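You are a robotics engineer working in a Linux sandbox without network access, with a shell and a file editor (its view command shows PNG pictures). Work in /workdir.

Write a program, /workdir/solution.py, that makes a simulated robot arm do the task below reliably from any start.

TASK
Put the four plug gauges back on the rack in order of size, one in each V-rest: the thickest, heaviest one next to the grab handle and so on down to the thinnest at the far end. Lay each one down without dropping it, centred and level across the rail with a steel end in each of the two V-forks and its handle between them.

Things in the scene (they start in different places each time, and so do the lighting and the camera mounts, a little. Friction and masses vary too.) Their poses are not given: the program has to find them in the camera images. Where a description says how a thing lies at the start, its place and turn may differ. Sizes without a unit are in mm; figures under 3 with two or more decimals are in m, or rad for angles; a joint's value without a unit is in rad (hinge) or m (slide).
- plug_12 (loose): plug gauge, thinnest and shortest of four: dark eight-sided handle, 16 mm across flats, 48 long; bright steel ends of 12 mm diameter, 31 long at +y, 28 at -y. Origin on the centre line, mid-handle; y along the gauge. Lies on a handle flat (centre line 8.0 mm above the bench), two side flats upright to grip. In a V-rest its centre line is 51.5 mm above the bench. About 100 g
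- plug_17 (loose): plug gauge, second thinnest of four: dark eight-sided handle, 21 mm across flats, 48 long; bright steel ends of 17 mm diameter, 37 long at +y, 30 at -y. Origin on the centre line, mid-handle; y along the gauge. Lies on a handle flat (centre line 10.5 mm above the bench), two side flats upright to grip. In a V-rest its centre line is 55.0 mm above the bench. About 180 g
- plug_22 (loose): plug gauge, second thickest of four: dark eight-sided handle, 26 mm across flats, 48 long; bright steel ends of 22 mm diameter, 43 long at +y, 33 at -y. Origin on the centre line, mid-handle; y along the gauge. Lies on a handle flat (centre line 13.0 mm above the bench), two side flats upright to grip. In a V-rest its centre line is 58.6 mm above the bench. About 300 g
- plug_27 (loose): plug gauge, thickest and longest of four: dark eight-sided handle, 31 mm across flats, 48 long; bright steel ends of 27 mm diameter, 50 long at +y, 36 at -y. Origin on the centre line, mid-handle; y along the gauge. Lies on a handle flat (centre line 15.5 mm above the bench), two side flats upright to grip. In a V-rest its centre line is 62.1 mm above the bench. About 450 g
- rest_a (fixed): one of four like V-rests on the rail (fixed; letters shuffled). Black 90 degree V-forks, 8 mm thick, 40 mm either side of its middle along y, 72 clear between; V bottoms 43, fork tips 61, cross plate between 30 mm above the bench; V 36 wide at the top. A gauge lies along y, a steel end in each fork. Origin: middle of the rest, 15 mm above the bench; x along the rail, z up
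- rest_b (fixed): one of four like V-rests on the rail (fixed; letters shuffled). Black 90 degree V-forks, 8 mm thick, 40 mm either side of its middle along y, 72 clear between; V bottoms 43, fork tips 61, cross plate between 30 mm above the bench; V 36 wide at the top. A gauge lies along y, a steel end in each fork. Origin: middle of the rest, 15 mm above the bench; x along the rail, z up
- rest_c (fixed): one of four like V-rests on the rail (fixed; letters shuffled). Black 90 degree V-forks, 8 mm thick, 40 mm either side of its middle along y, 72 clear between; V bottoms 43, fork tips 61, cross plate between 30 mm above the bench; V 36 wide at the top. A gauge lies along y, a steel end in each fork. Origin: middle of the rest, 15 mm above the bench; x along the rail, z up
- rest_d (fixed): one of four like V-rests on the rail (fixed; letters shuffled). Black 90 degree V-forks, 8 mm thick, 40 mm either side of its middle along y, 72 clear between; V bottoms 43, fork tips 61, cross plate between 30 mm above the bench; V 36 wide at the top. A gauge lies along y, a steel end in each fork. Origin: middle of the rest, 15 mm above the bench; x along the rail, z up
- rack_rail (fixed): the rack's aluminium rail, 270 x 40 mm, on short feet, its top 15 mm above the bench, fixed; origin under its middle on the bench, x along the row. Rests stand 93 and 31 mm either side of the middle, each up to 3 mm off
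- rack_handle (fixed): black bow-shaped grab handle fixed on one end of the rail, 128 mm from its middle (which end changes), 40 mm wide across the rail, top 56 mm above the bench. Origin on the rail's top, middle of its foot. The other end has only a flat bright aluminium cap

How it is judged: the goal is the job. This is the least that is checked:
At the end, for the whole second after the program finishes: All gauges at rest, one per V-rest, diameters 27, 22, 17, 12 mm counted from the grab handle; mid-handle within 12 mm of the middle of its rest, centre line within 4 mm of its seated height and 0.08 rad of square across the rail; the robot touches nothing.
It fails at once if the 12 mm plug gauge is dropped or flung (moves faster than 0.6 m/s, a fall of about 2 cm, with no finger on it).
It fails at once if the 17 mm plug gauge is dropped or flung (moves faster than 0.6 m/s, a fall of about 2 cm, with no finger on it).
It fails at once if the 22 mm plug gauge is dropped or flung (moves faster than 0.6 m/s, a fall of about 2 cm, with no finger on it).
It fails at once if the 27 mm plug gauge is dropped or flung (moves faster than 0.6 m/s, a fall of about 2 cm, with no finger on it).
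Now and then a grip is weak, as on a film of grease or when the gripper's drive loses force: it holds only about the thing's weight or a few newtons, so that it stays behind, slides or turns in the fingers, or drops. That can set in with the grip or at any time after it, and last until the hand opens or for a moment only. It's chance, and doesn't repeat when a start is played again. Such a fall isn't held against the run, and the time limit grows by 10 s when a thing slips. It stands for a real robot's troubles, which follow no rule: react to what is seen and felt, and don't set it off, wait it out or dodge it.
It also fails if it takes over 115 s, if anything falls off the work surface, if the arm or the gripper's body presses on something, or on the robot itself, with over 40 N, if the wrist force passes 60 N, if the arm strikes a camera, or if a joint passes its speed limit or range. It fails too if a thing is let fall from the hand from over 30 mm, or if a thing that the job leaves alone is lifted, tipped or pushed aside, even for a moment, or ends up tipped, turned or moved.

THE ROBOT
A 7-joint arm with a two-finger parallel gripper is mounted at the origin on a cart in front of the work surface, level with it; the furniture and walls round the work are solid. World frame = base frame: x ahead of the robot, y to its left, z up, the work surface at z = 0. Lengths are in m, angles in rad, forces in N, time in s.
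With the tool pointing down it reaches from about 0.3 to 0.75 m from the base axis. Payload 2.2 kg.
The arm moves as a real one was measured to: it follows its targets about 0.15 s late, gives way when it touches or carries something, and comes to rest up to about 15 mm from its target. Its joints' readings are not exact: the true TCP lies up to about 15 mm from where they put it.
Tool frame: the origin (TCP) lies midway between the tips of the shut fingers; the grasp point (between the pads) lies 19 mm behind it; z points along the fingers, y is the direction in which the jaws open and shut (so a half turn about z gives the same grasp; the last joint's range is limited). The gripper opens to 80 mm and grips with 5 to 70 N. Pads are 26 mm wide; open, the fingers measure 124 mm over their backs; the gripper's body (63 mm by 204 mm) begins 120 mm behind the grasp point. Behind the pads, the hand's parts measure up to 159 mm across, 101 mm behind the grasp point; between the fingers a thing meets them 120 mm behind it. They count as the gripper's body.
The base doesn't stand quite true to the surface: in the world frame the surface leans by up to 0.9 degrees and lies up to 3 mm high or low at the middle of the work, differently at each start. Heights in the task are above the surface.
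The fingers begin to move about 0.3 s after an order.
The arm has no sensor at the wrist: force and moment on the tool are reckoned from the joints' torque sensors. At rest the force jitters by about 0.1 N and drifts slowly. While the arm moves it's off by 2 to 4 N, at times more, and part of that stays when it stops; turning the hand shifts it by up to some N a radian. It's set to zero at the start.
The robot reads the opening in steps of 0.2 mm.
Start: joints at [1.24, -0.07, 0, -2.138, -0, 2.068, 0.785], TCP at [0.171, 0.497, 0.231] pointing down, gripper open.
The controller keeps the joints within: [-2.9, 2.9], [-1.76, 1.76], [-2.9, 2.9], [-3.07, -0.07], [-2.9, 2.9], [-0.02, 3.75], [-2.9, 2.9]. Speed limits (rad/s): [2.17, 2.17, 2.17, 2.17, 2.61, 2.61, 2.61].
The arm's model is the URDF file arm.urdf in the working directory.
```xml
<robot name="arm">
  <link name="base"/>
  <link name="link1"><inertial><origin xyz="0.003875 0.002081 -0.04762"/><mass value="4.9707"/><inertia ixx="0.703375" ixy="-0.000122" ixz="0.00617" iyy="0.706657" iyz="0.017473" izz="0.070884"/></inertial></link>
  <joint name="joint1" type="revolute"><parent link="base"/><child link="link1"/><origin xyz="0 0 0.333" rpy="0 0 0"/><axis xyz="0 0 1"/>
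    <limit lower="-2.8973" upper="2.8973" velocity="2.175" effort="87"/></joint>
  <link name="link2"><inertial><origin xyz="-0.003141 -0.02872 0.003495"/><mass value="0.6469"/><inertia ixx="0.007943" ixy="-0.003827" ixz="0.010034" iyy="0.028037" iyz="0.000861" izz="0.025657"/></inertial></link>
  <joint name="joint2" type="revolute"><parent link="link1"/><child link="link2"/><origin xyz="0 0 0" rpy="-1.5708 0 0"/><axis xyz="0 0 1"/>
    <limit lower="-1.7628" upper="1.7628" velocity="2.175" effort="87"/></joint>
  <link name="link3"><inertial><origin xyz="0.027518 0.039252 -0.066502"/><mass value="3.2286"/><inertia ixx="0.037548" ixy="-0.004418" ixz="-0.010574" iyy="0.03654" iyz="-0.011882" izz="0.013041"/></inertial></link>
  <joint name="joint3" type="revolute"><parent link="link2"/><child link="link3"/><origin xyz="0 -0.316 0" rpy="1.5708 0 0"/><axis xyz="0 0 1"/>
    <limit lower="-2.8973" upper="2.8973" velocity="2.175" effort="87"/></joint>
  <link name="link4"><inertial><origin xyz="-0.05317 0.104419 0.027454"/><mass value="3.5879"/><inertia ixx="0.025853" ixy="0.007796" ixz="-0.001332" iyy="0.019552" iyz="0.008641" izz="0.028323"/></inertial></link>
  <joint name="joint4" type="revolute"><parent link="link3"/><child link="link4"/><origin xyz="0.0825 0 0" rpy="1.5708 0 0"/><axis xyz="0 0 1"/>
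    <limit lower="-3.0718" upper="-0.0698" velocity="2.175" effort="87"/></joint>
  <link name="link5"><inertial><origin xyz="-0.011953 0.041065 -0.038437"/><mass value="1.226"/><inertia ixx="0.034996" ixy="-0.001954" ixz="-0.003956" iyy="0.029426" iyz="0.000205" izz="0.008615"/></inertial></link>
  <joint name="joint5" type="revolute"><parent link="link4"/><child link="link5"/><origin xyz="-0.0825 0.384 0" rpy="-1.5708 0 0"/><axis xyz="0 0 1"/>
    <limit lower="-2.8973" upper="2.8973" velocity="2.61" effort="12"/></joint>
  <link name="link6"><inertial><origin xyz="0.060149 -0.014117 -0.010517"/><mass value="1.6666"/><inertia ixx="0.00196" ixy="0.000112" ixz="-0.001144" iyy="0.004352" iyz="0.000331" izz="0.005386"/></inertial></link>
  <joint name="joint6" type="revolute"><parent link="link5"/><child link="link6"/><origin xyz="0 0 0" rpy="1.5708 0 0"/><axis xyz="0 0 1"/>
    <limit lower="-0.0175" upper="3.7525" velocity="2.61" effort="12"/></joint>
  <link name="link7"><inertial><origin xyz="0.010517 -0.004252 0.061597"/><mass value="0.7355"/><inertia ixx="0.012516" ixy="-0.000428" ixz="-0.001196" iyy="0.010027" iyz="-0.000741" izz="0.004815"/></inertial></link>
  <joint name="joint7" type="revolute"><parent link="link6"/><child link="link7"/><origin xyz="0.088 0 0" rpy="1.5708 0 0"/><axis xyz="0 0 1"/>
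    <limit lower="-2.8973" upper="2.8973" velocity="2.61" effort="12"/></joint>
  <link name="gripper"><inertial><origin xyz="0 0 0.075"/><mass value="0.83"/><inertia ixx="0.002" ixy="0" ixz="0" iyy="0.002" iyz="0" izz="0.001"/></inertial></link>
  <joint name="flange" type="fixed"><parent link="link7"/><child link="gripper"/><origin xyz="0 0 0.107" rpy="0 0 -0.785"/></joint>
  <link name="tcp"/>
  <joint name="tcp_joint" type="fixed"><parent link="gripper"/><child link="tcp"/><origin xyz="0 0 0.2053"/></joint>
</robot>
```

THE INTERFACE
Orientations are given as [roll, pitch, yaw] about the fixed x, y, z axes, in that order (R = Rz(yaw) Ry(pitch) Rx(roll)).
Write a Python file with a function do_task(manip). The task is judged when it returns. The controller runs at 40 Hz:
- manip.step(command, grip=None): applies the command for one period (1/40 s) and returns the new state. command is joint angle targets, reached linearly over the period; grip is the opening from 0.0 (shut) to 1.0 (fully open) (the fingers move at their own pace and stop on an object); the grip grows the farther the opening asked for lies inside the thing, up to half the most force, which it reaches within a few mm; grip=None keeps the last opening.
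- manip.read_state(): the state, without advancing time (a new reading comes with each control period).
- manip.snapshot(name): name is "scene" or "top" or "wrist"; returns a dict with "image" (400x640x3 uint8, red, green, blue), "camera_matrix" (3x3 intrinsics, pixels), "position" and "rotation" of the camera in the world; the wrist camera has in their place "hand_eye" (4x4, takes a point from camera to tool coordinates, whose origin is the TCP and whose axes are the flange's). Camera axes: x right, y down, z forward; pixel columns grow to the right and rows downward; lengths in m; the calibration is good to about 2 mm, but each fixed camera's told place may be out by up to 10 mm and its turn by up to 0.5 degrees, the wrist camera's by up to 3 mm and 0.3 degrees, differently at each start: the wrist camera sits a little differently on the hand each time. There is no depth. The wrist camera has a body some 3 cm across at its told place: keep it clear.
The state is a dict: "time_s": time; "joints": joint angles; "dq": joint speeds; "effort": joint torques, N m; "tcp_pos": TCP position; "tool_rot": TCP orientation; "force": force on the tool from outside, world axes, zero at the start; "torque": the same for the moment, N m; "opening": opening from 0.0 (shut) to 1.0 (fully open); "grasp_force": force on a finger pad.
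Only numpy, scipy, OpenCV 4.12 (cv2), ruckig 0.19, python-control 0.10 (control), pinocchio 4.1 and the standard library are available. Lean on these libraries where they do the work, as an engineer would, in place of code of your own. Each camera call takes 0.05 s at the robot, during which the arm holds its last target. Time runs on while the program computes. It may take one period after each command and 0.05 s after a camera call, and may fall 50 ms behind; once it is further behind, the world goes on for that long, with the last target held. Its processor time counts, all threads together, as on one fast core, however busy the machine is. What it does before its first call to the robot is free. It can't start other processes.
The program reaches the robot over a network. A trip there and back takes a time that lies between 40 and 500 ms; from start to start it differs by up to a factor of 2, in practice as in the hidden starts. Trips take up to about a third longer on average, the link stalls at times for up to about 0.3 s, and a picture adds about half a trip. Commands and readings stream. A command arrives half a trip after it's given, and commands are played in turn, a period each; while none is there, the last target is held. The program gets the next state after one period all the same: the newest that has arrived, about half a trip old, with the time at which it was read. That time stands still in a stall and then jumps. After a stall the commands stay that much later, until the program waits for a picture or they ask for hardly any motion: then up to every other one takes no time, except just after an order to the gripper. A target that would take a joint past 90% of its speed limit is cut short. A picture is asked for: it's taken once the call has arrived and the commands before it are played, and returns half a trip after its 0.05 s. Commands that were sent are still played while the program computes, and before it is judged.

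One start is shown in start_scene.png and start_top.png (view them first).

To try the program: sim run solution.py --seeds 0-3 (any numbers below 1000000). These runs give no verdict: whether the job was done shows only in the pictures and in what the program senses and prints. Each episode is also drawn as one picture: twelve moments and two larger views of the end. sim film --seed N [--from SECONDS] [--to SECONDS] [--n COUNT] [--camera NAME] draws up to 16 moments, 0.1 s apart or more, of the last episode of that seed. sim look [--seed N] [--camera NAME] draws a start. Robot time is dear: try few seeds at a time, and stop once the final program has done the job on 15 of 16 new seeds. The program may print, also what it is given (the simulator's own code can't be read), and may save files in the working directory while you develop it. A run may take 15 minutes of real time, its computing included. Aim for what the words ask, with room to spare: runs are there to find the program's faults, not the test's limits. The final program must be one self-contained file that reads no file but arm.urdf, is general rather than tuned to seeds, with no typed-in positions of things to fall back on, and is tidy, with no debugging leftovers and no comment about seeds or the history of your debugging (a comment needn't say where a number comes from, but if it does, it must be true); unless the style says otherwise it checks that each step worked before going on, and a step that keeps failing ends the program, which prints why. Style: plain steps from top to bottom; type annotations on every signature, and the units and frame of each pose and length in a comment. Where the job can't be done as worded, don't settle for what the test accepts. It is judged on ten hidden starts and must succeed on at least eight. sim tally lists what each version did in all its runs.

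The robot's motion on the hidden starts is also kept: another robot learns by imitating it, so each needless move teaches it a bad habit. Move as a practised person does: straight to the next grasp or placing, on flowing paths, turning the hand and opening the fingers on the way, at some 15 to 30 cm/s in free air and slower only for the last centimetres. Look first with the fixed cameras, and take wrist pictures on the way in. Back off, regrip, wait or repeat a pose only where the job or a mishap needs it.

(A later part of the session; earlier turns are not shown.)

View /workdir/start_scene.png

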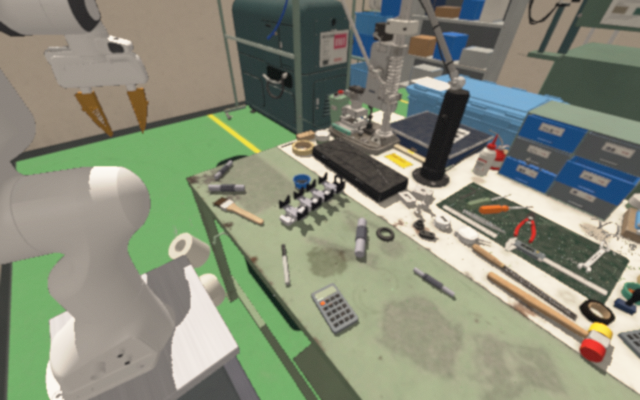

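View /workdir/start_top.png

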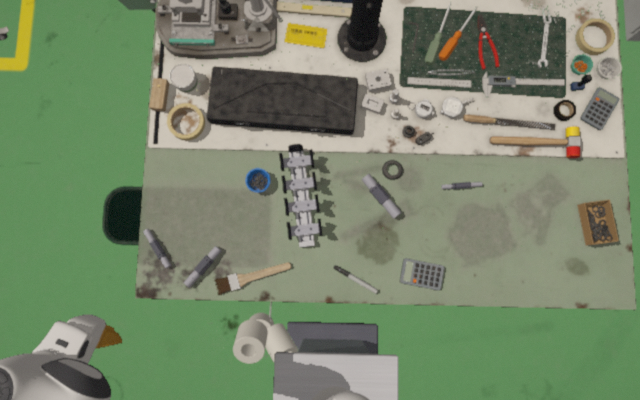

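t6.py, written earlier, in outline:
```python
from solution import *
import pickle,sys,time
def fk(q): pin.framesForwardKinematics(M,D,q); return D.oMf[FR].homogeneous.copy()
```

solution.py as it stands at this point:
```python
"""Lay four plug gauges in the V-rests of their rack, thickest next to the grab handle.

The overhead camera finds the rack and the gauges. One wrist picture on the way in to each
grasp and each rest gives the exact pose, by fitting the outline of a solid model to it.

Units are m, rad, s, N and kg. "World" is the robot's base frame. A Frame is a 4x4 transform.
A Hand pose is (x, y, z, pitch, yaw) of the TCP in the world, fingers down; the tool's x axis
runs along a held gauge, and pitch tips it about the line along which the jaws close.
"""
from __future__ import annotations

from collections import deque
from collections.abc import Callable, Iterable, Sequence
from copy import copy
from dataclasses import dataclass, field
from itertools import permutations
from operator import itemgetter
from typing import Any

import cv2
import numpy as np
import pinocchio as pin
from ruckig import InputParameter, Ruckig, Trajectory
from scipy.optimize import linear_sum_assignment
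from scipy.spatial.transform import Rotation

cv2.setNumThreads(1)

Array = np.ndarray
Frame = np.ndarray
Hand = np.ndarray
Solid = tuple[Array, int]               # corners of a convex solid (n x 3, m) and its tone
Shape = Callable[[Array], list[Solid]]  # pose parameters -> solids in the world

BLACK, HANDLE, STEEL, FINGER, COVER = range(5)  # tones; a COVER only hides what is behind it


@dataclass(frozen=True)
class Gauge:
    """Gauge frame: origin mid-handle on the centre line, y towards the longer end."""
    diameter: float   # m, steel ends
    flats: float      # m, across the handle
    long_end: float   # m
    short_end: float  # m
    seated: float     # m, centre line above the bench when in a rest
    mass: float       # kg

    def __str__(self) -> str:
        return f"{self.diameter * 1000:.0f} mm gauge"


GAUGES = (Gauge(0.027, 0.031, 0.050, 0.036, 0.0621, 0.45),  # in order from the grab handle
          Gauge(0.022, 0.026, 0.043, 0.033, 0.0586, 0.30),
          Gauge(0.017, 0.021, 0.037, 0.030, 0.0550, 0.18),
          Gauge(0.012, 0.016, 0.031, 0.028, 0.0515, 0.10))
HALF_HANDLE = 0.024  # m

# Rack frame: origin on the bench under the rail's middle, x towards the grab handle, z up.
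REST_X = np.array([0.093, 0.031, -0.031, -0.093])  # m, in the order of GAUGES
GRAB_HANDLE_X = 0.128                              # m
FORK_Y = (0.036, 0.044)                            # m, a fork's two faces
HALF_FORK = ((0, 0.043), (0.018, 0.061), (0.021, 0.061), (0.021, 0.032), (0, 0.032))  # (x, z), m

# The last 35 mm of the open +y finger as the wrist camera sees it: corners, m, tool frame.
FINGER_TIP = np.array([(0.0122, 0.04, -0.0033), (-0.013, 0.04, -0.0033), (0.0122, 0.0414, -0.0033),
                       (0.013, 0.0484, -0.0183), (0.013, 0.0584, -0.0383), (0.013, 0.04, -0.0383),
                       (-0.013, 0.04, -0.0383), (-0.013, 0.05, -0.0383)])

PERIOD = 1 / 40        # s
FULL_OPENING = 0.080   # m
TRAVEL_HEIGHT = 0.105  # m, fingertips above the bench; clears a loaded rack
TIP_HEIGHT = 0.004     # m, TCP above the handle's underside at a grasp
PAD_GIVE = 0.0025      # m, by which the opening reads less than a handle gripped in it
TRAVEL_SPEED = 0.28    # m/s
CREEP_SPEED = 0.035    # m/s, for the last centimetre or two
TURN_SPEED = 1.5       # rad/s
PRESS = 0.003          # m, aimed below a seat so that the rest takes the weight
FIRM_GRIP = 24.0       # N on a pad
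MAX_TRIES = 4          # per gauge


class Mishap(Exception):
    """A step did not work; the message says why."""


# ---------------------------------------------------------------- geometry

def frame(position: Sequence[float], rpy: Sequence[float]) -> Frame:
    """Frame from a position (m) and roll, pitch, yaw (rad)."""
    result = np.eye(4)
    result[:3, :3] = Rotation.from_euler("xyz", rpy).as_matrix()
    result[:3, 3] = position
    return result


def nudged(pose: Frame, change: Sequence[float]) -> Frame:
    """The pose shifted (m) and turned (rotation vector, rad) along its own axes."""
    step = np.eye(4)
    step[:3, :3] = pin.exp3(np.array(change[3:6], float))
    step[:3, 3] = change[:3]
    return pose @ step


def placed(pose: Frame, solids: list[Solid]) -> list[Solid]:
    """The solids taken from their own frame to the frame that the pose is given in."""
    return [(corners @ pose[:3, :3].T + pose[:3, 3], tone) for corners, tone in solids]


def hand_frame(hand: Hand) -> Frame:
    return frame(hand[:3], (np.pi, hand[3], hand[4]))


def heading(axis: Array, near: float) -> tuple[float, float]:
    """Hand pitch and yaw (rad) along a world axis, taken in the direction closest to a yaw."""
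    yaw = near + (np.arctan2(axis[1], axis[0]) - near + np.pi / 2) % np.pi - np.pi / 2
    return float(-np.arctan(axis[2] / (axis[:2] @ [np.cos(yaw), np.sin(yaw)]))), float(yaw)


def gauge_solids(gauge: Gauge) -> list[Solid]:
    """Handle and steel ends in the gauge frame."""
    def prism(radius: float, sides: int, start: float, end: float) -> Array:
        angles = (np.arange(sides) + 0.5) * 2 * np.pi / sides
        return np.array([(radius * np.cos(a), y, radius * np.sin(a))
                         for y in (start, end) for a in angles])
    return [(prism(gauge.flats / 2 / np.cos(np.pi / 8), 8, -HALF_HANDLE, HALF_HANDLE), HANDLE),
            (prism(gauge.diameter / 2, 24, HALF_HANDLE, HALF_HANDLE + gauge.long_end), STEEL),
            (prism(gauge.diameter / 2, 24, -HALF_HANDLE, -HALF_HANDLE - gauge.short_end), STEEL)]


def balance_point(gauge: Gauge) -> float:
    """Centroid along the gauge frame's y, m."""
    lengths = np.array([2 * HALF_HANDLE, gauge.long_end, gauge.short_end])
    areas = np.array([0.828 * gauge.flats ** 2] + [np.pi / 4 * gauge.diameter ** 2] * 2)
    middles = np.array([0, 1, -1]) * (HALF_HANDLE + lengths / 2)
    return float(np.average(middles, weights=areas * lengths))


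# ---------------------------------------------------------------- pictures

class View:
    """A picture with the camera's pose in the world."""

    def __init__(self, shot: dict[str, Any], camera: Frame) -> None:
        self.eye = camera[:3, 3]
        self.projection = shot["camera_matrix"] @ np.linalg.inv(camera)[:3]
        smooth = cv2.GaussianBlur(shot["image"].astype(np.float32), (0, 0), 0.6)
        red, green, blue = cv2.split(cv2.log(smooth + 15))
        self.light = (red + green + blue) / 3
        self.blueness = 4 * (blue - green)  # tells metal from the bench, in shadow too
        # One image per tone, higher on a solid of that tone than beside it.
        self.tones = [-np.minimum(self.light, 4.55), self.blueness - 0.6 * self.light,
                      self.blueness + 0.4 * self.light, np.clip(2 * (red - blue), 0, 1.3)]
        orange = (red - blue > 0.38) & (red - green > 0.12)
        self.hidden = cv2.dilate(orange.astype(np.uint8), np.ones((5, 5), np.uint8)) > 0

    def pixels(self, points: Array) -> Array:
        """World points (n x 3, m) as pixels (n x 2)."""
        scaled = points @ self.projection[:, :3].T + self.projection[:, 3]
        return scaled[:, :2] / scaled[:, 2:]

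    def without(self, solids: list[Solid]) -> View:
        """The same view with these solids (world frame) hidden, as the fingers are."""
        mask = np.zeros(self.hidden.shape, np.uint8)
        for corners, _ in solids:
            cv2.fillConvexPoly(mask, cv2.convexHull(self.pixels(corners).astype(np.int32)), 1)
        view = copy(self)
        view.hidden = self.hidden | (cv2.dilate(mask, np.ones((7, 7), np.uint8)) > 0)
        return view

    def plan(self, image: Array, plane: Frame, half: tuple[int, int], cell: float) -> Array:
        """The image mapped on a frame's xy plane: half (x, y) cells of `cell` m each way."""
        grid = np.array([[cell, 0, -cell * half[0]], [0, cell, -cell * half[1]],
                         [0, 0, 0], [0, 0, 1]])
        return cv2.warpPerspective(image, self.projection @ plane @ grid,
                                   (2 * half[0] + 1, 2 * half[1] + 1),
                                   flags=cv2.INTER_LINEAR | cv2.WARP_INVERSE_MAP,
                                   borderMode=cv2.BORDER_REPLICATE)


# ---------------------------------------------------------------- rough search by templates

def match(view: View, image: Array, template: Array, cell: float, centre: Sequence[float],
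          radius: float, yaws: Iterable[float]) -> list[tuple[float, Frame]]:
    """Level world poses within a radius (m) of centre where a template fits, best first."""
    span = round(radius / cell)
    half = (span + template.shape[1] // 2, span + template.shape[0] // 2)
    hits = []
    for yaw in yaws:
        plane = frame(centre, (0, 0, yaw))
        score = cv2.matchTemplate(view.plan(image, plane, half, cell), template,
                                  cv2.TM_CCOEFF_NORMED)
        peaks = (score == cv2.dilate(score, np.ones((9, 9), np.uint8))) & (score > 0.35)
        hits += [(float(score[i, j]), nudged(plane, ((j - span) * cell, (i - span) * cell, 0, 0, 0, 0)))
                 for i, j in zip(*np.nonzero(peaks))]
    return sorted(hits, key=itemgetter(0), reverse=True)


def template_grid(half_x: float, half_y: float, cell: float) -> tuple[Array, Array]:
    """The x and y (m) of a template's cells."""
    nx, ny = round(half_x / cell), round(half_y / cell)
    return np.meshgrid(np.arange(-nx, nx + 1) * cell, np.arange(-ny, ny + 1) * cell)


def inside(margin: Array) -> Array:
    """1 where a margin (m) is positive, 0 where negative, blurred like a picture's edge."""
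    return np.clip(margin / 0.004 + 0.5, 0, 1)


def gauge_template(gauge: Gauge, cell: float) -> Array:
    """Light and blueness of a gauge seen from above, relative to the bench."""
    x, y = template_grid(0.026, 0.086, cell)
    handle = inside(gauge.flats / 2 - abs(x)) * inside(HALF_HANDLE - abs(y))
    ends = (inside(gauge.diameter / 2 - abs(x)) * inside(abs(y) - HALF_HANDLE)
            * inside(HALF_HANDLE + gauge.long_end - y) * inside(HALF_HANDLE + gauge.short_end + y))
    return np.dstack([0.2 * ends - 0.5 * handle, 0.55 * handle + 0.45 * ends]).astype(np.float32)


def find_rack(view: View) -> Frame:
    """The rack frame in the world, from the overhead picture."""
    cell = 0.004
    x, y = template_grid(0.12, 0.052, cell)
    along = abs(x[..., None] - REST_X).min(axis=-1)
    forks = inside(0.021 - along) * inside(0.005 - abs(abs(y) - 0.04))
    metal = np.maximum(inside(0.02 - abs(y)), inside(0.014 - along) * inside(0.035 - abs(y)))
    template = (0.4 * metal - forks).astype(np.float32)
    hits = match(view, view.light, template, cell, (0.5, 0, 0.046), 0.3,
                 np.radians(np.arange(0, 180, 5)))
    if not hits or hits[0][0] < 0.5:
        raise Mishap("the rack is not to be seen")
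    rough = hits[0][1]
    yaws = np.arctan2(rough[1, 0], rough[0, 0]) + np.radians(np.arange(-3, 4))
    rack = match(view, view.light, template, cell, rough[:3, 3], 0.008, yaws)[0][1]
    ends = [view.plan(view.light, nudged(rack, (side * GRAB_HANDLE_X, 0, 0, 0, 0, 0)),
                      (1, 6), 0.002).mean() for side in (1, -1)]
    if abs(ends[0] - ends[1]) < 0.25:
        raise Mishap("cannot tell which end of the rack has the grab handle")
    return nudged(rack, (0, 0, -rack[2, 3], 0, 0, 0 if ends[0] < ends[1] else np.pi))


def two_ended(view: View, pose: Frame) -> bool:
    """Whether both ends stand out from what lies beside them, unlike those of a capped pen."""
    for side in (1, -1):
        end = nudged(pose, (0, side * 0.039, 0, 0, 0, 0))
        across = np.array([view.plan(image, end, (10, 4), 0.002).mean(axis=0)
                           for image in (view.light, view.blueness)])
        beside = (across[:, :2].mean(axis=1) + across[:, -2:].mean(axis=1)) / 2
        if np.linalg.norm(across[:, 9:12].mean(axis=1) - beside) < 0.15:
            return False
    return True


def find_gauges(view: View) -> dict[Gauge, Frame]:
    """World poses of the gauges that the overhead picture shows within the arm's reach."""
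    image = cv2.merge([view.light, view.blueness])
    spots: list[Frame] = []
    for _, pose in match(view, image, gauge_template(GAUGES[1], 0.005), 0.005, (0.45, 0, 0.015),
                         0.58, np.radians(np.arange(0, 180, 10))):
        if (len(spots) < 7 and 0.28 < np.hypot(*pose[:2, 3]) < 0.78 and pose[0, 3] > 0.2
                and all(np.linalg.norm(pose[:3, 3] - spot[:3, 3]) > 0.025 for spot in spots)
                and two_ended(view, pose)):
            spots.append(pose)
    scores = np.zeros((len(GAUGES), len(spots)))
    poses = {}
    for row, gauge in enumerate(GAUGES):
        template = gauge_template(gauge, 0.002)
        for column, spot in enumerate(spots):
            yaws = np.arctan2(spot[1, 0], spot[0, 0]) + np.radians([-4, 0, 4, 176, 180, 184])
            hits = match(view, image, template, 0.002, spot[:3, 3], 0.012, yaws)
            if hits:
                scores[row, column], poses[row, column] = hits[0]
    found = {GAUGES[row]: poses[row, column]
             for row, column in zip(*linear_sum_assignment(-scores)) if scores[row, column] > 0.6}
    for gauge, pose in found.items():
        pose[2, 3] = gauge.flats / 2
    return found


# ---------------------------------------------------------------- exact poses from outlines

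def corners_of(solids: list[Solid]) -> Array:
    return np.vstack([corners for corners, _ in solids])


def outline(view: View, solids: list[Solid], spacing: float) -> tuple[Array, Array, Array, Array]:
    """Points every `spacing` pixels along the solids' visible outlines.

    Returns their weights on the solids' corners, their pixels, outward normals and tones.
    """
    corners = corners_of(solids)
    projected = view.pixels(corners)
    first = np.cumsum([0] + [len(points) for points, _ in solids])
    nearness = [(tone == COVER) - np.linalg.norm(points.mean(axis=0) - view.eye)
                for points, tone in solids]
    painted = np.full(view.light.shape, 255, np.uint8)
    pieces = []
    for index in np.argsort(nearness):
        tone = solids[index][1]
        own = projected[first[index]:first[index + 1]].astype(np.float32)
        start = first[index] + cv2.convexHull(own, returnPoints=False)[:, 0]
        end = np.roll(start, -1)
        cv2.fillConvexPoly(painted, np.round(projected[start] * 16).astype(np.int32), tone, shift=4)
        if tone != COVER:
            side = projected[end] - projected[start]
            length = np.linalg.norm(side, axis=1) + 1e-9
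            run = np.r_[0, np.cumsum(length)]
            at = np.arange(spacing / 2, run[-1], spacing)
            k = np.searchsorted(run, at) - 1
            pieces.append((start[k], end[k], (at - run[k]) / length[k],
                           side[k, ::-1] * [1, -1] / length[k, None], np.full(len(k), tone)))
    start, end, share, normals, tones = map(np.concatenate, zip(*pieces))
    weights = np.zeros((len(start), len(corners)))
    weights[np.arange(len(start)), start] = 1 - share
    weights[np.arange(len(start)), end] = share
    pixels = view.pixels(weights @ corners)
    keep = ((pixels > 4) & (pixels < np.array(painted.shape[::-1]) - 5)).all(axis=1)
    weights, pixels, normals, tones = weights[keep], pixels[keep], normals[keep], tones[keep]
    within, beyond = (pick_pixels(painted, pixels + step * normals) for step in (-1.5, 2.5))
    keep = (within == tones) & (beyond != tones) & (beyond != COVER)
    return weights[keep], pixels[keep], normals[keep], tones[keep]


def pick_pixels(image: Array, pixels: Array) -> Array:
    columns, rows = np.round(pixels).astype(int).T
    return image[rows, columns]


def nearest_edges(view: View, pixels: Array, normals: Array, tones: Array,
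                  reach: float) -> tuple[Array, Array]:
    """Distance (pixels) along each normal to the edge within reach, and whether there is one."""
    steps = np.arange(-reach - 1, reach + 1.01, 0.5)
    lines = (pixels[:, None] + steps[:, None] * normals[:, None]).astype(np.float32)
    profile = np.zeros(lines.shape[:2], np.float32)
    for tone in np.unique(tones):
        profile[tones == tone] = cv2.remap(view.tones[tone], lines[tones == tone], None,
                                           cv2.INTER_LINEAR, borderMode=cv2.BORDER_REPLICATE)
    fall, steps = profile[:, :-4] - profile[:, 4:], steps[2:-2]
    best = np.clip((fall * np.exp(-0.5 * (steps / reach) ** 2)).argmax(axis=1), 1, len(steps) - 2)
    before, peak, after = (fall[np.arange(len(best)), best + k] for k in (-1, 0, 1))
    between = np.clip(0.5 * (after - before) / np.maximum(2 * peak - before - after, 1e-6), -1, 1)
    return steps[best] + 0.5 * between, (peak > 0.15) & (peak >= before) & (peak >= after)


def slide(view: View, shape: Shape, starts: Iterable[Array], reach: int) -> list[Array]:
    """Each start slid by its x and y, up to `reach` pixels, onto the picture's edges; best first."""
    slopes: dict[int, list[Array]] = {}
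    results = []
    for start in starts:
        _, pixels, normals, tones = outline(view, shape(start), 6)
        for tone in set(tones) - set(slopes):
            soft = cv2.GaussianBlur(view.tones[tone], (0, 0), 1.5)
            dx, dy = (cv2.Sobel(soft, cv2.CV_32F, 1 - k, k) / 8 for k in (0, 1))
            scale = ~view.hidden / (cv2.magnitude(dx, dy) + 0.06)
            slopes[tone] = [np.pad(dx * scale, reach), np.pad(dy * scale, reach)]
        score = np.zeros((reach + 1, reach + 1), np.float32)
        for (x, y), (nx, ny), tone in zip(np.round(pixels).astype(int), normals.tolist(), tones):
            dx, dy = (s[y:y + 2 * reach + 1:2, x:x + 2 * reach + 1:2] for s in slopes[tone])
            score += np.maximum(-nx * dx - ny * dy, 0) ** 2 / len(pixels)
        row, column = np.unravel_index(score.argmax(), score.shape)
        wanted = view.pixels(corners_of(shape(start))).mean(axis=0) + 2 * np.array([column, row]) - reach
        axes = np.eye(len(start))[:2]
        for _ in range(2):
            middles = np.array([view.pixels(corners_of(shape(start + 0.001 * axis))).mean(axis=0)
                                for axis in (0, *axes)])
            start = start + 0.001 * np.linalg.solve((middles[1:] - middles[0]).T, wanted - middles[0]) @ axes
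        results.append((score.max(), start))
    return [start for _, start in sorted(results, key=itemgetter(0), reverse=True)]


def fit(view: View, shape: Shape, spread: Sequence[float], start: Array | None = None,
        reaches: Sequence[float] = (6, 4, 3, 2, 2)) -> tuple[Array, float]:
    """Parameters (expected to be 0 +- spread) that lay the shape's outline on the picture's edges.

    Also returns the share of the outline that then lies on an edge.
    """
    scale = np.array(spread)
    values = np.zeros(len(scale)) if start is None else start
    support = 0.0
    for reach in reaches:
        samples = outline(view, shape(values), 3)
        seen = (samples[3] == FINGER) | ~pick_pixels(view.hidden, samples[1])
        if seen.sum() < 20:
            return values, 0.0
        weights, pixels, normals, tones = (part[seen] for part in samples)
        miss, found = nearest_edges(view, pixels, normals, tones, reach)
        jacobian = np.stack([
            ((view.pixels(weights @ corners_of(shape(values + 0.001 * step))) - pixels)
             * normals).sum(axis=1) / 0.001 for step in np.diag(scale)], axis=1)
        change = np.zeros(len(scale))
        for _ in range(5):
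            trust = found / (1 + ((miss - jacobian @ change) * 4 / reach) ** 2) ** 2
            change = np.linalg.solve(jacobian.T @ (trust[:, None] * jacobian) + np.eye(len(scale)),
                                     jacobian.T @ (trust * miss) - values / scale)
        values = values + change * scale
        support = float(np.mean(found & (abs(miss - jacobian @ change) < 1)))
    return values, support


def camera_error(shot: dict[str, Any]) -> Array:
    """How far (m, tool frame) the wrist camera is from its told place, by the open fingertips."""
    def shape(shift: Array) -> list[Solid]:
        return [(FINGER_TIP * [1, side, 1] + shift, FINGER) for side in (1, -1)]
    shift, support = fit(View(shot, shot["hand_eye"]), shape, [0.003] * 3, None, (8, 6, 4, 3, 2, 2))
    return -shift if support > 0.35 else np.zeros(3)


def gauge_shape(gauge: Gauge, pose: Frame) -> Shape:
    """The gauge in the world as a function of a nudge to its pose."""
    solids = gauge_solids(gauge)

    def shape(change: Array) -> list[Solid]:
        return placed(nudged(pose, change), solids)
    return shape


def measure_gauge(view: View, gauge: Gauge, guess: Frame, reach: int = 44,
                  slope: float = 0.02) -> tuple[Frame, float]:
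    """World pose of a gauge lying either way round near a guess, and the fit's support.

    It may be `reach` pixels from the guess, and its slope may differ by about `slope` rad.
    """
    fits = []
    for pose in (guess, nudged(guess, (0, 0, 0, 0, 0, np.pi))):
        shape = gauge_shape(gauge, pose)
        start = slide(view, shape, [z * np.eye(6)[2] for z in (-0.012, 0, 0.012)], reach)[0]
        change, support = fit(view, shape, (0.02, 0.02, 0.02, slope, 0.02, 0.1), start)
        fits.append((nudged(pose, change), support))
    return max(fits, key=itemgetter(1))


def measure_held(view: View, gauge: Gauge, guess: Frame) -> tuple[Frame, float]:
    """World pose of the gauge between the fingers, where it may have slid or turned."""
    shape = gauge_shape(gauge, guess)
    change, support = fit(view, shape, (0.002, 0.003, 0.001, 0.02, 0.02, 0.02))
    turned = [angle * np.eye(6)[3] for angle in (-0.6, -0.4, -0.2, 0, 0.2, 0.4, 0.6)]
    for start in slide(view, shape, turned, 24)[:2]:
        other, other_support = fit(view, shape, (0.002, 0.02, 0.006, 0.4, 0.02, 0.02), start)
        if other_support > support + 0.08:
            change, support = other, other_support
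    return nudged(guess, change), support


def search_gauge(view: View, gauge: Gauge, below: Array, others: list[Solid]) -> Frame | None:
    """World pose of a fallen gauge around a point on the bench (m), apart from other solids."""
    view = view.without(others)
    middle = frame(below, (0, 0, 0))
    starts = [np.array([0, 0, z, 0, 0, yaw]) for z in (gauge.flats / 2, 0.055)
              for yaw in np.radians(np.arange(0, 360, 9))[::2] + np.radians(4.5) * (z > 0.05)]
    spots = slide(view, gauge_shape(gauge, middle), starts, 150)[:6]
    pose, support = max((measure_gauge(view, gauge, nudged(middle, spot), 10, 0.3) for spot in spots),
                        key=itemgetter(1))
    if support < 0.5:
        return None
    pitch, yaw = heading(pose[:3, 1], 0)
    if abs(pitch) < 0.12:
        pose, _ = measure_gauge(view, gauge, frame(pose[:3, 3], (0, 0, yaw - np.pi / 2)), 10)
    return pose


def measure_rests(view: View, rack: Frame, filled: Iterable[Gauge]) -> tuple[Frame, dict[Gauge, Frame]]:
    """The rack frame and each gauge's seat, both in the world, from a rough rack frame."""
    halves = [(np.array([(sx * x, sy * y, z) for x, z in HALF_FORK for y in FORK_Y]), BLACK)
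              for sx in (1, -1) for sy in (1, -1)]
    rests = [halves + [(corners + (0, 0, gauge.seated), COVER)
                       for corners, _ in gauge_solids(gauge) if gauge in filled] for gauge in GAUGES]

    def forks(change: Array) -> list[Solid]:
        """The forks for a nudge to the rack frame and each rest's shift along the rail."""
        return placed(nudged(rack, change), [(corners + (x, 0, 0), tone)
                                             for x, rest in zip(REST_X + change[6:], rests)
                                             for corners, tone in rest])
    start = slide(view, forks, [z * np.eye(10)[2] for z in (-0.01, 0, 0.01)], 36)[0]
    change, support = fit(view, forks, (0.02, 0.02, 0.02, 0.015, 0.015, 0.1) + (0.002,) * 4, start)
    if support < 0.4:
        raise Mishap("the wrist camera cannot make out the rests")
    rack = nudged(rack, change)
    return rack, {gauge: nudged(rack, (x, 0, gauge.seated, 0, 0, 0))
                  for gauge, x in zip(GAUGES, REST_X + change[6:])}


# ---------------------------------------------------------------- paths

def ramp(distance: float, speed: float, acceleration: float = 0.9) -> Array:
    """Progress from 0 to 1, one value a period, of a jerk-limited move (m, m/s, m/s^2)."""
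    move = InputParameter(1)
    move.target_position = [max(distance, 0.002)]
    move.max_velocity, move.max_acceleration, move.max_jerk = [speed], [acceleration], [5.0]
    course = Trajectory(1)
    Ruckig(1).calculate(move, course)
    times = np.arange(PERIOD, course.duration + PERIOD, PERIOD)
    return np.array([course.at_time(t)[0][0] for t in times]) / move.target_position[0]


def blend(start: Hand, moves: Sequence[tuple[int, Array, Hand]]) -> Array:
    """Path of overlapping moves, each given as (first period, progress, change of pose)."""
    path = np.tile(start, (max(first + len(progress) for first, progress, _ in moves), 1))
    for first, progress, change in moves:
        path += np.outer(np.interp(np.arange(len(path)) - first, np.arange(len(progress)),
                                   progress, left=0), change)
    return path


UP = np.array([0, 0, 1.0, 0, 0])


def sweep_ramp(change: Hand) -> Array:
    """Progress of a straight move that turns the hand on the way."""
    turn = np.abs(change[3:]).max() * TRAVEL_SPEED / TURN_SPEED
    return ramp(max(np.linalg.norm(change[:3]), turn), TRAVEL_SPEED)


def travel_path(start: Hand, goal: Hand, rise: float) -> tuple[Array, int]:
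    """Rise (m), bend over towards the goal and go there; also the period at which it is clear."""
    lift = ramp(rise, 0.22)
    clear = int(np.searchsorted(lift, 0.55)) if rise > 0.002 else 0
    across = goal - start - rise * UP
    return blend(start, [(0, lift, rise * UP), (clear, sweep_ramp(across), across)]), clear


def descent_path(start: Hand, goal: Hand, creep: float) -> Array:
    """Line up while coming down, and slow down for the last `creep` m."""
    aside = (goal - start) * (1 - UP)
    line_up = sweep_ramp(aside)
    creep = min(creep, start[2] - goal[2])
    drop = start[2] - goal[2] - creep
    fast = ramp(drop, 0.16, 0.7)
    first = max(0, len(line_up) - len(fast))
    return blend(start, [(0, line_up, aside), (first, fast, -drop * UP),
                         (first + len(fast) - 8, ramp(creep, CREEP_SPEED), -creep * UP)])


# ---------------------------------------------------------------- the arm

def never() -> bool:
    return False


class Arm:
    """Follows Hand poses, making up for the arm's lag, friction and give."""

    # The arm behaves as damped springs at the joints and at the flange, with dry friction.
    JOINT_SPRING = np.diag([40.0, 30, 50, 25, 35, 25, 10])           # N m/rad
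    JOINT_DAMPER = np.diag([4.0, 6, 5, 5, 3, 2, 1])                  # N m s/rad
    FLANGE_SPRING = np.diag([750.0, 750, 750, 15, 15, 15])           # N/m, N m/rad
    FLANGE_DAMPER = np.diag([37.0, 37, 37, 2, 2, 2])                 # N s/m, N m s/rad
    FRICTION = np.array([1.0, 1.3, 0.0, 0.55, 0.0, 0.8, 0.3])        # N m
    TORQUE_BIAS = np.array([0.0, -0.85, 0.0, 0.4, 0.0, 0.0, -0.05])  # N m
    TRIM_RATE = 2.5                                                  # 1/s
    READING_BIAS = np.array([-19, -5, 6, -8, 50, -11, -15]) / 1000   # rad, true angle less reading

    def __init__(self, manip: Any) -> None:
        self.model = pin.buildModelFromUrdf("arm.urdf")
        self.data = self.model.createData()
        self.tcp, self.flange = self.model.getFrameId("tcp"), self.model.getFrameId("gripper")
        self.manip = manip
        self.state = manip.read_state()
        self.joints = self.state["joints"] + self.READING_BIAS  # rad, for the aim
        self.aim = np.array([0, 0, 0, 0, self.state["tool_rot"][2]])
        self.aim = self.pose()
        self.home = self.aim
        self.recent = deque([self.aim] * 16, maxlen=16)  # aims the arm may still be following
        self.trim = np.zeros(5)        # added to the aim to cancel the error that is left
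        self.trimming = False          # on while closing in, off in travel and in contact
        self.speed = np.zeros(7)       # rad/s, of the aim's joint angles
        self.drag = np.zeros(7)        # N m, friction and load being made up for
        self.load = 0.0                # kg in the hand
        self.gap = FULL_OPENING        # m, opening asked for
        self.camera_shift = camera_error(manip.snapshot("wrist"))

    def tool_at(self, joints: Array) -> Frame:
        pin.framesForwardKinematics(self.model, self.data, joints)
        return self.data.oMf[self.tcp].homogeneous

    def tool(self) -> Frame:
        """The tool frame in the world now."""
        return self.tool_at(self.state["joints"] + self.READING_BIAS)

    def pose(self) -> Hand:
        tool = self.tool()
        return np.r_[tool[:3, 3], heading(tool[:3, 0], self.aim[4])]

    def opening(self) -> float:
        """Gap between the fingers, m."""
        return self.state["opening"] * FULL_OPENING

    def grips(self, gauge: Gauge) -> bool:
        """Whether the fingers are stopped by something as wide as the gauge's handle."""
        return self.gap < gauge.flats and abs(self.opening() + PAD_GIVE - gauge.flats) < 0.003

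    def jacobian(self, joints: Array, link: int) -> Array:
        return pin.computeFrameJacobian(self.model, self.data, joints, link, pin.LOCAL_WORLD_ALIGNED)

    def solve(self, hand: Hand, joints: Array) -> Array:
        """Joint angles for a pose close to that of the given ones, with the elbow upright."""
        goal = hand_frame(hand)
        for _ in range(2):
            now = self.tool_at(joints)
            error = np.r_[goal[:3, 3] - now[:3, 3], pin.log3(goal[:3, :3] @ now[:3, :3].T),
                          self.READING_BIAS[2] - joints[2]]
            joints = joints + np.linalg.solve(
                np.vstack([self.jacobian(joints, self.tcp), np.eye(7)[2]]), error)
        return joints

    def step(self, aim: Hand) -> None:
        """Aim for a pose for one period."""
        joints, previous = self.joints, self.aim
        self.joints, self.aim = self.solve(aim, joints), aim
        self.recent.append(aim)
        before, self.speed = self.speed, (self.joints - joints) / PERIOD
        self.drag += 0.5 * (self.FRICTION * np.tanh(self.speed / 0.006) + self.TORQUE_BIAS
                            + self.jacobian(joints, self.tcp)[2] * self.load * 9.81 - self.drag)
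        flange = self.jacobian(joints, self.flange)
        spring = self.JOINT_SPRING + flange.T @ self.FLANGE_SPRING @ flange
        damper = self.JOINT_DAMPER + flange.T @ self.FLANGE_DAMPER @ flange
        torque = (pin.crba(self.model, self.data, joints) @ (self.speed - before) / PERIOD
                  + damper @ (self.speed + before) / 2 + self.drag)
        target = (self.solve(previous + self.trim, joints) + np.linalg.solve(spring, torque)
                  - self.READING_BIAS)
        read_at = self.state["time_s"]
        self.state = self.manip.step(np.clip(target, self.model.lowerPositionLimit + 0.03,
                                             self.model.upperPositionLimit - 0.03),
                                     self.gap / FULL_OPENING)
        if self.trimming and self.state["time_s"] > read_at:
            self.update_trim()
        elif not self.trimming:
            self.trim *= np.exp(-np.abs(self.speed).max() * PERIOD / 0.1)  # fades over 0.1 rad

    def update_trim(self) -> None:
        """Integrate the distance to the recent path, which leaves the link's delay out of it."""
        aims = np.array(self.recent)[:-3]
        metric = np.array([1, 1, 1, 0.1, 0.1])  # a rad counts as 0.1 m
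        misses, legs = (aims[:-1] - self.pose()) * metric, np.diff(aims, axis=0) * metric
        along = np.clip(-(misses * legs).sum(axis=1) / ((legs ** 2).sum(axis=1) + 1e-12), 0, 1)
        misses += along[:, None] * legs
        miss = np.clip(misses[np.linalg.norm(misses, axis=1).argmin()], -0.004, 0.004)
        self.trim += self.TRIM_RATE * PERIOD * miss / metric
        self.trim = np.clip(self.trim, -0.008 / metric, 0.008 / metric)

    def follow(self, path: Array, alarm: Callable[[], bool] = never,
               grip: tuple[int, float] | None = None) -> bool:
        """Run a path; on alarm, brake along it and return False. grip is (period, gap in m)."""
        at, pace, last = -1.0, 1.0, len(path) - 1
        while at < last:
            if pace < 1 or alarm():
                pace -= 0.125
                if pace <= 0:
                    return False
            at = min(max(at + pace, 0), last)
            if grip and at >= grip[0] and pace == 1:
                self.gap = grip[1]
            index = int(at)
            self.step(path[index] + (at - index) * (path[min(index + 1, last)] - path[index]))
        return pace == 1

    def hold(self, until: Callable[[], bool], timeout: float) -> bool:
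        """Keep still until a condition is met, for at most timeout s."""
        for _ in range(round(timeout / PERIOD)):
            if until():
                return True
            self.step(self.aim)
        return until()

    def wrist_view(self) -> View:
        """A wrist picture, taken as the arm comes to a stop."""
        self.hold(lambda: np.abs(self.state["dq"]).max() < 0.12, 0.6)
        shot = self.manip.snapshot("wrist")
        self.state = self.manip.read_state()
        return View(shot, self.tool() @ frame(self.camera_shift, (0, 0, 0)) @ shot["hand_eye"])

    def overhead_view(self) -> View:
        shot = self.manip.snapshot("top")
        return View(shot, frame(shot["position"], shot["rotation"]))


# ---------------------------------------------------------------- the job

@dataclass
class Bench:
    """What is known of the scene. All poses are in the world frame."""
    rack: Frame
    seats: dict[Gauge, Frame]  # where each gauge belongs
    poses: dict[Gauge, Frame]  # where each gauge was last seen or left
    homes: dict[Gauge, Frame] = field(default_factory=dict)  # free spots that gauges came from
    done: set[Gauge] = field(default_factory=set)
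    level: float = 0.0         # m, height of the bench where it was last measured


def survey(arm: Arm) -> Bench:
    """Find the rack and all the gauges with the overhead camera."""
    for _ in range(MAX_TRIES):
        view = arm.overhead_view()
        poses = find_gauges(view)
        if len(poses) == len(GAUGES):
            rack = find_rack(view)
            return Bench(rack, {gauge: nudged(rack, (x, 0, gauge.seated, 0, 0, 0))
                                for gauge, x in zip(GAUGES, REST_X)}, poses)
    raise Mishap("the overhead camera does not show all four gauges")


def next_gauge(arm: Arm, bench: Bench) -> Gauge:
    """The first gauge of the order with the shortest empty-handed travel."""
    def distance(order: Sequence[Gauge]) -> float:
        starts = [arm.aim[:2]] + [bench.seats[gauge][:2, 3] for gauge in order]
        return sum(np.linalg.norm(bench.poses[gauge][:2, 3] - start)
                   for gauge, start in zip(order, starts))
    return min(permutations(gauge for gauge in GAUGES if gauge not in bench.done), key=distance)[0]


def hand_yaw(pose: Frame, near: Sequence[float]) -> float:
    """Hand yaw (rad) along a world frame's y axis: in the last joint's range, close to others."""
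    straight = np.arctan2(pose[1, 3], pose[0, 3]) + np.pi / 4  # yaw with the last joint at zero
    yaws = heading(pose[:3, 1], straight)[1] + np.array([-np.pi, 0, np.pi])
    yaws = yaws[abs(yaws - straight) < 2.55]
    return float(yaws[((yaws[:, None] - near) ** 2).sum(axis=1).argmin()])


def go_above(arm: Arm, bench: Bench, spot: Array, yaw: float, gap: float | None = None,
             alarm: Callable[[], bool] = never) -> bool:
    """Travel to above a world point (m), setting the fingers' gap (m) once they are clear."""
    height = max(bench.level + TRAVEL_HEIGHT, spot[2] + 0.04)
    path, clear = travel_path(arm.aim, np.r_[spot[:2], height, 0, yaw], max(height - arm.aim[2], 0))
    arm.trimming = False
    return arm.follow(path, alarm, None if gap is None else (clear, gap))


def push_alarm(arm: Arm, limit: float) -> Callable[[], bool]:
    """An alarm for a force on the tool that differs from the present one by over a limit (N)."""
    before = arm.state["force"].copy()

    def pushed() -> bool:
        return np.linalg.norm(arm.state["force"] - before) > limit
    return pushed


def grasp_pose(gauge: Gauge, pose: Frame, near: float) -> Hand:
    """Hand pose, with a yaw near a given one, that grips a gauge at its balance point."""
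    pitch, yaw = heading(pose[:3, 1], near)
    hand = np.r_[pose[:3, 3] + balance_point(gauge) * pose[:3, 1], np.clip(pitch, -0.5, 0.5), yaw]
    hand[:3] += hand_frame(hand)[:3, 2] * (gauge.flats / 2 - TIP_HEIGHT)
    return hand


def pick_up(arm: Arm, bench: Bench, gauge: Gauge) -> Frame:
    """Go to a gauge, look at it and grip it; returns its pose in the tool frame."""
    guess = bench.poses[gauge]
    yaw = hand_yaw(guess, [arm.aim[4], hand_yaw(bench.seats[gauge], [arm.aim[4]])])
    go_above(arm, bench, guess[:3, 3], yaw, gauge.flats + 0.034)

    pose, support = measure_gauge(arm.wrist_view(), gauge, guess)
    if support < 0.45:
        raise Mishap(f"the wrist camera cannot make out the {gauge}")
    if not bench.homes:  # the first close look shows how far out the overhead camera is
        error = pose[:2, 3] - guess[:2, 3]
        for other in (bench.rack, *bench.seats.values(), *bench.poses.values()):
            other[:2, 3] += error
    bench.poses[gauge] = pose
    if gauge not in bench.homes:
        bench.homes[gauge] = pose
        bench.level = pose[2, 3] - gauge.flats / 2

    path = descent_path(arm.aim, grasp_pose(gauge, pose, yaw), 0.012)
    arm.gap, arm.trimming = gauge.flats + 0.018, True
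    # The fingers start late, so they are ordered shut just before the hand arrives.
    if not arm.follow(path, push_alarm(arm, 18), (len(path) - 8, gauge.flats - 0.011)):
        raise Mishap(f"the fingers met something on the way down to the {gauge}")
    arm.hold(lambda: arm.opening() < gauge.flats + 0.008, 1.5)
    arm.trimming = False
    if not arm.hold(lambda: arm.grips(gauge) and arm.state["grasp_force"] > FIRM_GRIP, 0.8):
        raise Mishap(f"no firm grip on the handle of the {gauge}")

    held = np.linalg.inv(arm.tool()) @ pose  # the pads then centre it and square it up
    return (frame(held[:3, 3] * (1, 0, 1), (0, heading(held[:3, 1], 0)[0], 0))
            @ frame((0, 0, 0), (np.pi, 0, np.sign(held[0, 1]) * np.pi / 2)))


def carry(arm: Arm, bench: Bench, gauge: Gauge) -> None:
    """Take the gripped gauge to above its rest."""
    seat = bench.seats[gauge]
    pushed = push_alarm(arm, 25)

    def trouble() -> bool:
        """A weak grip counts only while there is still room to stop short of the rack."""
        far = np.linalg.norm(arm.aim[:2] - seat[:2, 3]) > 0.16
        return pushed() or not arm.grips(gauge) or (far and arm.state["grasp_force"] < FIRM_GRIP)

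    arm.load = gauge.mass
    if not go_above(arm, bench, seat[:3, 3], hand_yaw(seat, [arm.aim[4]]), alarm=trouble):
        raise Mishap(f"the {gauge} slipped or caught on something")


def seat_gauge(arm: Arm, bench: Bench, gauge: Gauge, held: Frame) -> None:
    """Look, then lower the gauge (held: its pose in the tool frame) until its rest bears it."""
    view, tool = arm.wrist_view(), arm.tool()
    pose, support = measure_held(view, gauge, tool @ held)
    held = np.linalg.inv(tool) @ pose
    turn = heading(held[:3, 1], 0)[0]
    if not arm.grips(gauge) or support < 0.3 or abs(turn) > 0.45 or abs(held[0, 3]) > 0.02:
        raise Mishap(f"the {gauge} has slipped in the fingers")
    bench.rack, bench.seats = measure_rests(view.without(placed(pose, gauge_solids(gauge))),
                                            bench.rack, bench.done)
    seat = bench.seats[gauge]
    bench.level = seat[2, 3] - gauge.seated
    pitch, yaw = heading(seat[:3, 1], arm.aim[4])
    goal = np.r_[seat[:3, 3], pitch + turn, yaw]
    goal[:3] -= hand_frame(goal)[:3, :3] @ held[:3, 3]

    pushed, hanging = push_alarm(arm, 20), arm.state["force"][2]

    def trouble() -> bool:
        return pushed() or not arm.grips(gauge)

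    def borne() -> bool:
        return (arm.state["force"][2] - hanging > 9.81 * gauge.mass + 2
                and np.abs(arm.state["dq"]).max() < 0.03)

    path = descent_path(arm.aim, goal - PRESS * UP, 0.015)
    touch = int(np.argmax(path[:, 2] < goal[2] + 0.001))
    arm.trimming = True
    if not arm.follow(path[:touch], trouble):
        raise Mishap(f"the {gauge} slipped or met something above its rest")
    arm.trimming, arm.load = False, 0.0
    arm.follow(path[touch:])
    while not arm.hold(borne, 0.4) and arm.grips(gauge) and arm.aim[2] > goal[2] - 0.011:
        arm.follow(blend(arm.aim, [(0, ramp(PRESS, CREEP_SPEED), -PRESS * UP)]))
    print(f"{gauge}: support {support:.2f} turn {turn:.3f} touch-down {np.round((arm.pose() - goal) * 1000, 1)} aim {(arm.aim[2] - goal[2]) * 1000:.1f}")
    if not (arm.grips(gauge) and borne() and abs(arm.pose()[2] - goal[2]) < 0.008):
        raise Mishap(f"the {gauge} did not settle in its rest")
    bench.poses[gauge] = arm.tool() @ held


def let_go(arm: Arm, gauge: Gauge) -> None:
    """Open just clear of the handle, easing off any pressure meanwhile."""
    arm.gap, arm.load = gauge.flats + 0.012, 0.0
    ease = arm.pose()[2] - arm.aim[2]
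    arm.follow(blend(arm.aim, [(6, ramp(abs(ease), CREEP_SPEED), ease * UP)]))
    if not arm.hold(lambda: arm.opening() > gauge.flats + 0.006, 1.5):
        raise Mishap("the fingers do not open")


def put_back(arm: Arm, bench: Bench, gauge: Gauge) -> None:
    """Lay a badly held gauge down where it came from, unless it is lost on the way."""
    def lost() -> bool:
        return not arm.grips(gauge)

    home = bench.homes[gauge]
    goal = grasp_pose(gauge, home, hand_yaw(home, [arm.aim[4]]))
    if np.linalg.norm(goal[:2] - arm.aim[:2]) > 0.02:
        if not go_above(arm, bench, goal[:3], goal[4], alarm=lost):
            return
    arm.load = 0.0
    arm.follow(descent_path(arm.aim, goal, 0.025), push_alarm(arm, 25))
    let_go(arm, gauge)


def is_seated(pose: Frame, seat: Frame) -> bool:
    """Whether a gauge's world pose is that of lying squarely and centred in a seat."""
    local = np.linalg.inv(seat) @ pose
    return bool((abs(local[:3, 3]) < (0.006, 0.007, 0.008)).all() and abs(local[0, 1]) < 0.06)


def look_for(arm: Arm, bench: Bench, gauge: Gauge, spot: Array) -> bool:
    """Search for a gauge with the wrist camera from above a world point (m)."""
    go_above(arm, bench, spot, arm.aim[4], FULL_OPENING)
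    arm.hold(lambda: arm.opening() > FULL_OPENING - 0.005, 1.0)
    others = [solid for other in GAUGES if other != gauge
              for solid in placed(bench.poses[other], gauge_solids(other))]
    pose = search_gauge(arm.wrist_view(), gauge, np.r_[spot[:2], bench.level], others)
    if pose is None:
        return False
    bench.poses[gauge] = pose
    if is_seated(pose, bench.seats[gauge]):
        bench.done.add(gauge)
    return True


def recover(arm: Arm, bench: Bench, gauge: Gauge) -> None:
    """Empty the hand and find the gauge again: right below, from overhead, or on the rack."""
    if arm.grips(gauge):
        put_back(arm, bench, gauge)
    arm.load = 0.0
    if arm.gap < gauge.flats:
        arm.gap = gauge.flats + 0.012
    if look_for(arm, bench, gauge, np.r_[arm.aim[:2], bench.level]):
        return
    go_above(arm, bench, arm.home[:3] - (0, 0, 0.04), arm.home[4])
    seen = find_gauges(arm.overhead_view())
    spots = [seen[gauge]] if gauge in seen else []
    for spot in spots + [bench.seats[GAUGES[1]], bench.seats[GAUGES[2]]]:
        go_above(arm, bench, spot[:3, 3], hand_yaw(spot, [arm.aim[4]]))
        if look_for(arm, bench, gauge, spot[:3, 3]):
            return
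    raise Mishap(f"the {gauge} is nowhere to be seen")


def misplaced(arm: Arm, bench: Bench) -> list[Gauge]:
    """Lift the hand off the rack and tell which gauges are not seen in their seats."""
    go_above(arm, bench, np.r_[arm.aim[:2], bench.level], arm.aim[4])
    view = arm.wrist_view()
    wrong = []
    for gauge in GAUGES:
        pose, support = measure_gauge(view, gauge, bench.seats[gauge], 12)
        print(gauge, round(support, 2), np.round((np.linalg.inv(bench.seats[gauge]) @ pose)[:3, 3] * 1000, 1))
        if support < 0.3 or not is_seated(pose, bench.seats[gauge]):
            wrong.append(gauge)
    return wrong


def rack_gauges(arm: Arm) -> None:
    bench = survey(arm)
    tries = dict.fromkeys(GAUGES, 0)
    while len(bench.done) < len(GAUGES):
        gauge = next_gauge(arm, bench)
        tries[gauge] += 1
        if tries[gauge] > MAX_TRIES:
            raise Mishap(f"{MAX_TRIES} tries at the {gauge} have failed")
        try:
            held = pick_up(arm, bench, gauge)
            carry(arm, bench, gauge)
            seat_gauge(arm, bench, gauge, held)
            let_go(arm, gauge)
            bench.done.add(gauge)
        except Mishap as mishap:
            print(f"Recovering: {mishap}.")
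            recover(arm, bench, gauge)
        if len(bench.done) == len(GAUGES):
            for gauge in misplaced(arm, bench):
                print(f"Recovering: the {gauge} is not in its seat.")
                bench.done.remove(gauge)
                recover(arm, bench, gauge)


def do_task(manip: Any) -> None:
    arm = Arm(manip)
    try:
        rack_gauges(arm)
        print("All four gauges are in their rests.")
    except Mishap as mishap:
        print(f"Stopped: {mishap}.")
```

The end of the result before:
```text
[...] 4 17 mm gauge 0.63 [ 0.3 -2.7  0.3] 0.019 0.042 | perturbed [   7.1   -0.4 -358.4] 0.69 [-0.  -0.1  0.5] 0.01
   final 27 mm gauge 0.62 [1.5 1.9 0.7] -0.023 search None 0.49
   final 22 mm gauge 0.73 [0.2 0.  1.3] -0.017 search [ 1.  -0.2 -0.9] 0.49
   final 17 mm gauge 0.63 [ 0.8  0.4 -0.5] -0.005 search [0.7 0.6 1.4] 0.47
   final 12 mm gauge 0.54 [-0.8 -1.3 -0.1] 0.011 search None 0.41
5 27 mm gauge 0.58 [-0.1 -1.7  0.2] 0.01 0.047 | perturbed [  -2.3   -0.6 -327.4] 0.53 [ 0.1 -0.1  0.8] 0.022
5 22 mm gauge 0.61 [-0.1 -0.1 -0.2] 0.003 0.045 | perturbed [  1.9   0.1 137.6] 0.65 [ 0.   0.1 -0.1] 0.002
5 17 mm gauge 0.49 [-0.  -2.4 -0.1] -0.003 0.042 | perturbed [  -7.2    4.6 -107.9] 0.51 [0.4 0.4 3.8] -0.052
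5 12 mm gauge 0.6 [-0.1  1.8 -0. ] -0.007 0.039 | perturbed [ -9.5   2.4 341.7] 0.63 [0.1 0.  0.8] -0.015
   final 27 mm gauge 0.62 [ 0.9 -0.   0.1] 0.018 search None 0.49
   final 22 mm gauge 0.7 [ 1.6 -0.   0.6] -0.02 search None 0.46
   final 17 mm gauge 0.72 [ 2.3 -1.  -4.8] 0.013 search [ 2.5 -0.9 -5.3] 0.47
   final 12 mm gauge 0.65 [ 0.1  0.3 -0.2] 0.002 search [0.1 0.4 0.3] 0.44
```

```bash
cd /workdir; python - <<'E'
s=open('solution.py').read()
def rep(a,b):
    global s
    assert a in s,a
    s=s.replace(a,b)
rep("for yaw in np.radians(np.arange(0, 360, 9))[::2] + np.radians(4.5) * (z > 0.05)]","for yaw in np.radians(np.arange(0, 180, 7.5))]")
rep("""    wrong = []
""","""    bench.rack, bench.seats = measure_rests(view, bench.rack, GAUGES)
    wrong = []
""")
rep("(0.006, 0.007, 0.008)","(0.006, 0.008, 0.009)")
open('solution.py','w').write(s)
E
cat > t7.py <<'E'
from t6 import *
rng=np.random.default_rng(0)
for k in (0,1,2,3,4,5):
    d,V=views(k); out=[]
    for name,i,a,r in d['calls']:
        if name=='measure_rests': rack,seats=r
        if name=='measure_gauge':
            q=search_gauge(V(i),GAUGES[a[1]],np.r_[r[0][:2,3]+rng.uniform(-.08,.08,2),0],[]); out.append(None if q is None else (q-r[0])[:3,3]*1e3)
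    print(k,'bench',*out)
    v=V(len(d['pics'])-1); _,S=measure_rests(v,rack,GAUGES)
    for j,g in enumerate(GAUGES):
        p,s=measure_gauge(v,g,S[g],12); E=np.linalg.inv(S[g])@p
        t=time.time(); q=search_gauge(v,g,np.r_[d['log'][-1]['pos'][:2],0],[x for m,o in enumerate(GAUGES) if m!=j for x in placed(seats[m],gauge_solids(o))])
        print('   final',g,round(s,2),E[:3,3]*1e3,round(E[0,1],3),'search',None if q is None else (np.linalg.inv(S[g])@q)[:3,3]*1e3,round(time.time()-t,2),v.pixels(p[None,:3,3]))
E
python t7.py
```

```text
0 bench [-0.  0.  0.] [-2.2  2.   0.4] [ 0.  0. -0.] [ 0.1 -0.2 -0.3]
   final 27 mm gauge 0.58 [ 0.6 -0.3  0.2] 0.012 search None 0.58 [[230.8 201.8]]
   final 22 mm gauge 0.74 [0.1 0.8 0.5] -0.004 search [0.1 0.8 0.6] 0.58 [[311.5 202.1]]
   final 17 mm gauge 0.61 [ 0.4 -0.5  3. ] 0.007 search [ 0.3 -0.3  2.9] 0.54 [[394.5 200.2]]
   final 12 mm gauge 0.62 [-1.1 -0.   1.6] -0.009 search None 0.47 [[474.  199.2]]
1 bench [0.  0.  0.3] [ 0.1 -0.3 -0.6] [-0.  -0.  -0.2] [-0.   0.   0.1]
   final 27 mm gauge 0.51 [ 0.3 -2.9 -0.4] 0.01 search [ 0.7 -2.4 -1.9] 0.61 [[388.8 212.9]]
   final 22 mm gauge 0.67 [-0.2 -2.   0.7] -0.001 search [-0.1  7.9  2.4] 0.39 [[309.4 210.6]]
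   final 17 mm gauge 0.64 [-0.9 -0.9 -0.8] -0.01 search [-1.1  5.9 -1.5] 0.46 [[231.9 207.2]]
   final 12 mm gauge 0.71 [-1.1 -1.5  1.1] -0.015 search None 0.42 [[153.2 207.2]]
2 bench [-0.1 -0.  -0.5] [-0.   0.1  0.1] [ 0.  -0.  -0.1] [-0.  -0.1 -0.4]
   final 27 mm gauge 0.58 [ 0.9  0.3 -0.3] -0.012 search [ 1.   0.5 -0.6] 0.52 [[233.1 204. ]]
   final 22 mm gauge 0.67 [0.2 0.7 1.2] -0.002 search [0.1 0.9 2.1] 0.49 [[313.  204.1]]
   final 17 mm gauge 0.57 [-1.1  7.3 -1.7] -0.007 search [-1.2  0.4 -1.9] 0.33 [[394.6 210.3]]
   final 12 mm gauge 0.61 [-1.2  0.4  1.8] 0.01 search None 0.28 [[478.7 202.1]]
3 bench [0.  0.  0.2] [ 0.1 -0.  -0. ] [0. 0. 0.] [ 0.1 -0.1 -0.8]
   final 27 mm gauge 0.67 [-0.6 -2.8  1.5] 0.001 search [-0.5 -2.7  2.4] 0.38 [[309.  209.7]]
   final 22 mm gauge 0.71 [-0.3  0.5  0.9] -0.004 search [-0.5  0.7  0.1] 0.37 [[228.9 204.1]]
   final 17 mm gauge 0.67 [-0.1  0.9  2.1] 0.006 search None 0.31 [[153.5 202.8]]
   final 12 mm gauge 0.7 [-1.9 -0.7  0.7] -0.011 search None 0.3 [[ 74.9 203.3]]
4 bench [ 0.  -0.  -0.2] [-0.   0.   0.3] [0.  0.  0.1] [ 0.  -0.1  0.6]
   final 27 mm gauge 0.61 [0.9 1.5 1.1] -0.022 search None 0.35 [[144.9 201.2]]
   final 22 mm gauge 0.75 [ 0.4 -0.3  1.8] -0.016 search [ 0.9 -0.4  0.3] 0.35 [[230.  198.4]]
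   final 17 mm gauge 0.64 [0.2 0.1 0.1] -0.004 search [0.1 0.3 1.9] 0.33 [[307.8 197.5]]
   final 12 mm gauge 0.57 [-1.4 -1.4  0.5] 0.012 search [-1.8 -1.  -1.3] 0.29 [[391.2 195. ]]
5 bench [-0.  -0.  -0.1] [-0.  -0.  -0.2] [-0. -0. -0.] [-0.  -0.1 -0.1]
   final 27 mm gauge 0.65 [ 0.8 -0.1 -0.4] 0.018 search None 0.36 [[ 66.  208.3]]
   final 22 mm gauge 0.71 [ 1.7 -0.2  0.5] -0.021 search None 0.34 [[148.7 207.6]]
   final 17 mm gauge 0.73 [ 2.  -1.1 -4.3] 0.014 search [ 2.3 -1.1 -5.1] 0.34 [[232.8 204. ]]
   final 12 mm gauge 0.64 [-0.1  0.1  0.3] 0.001 search [-0.1  0.2  1. ] 0.32 [[312.3 206.1]]
```

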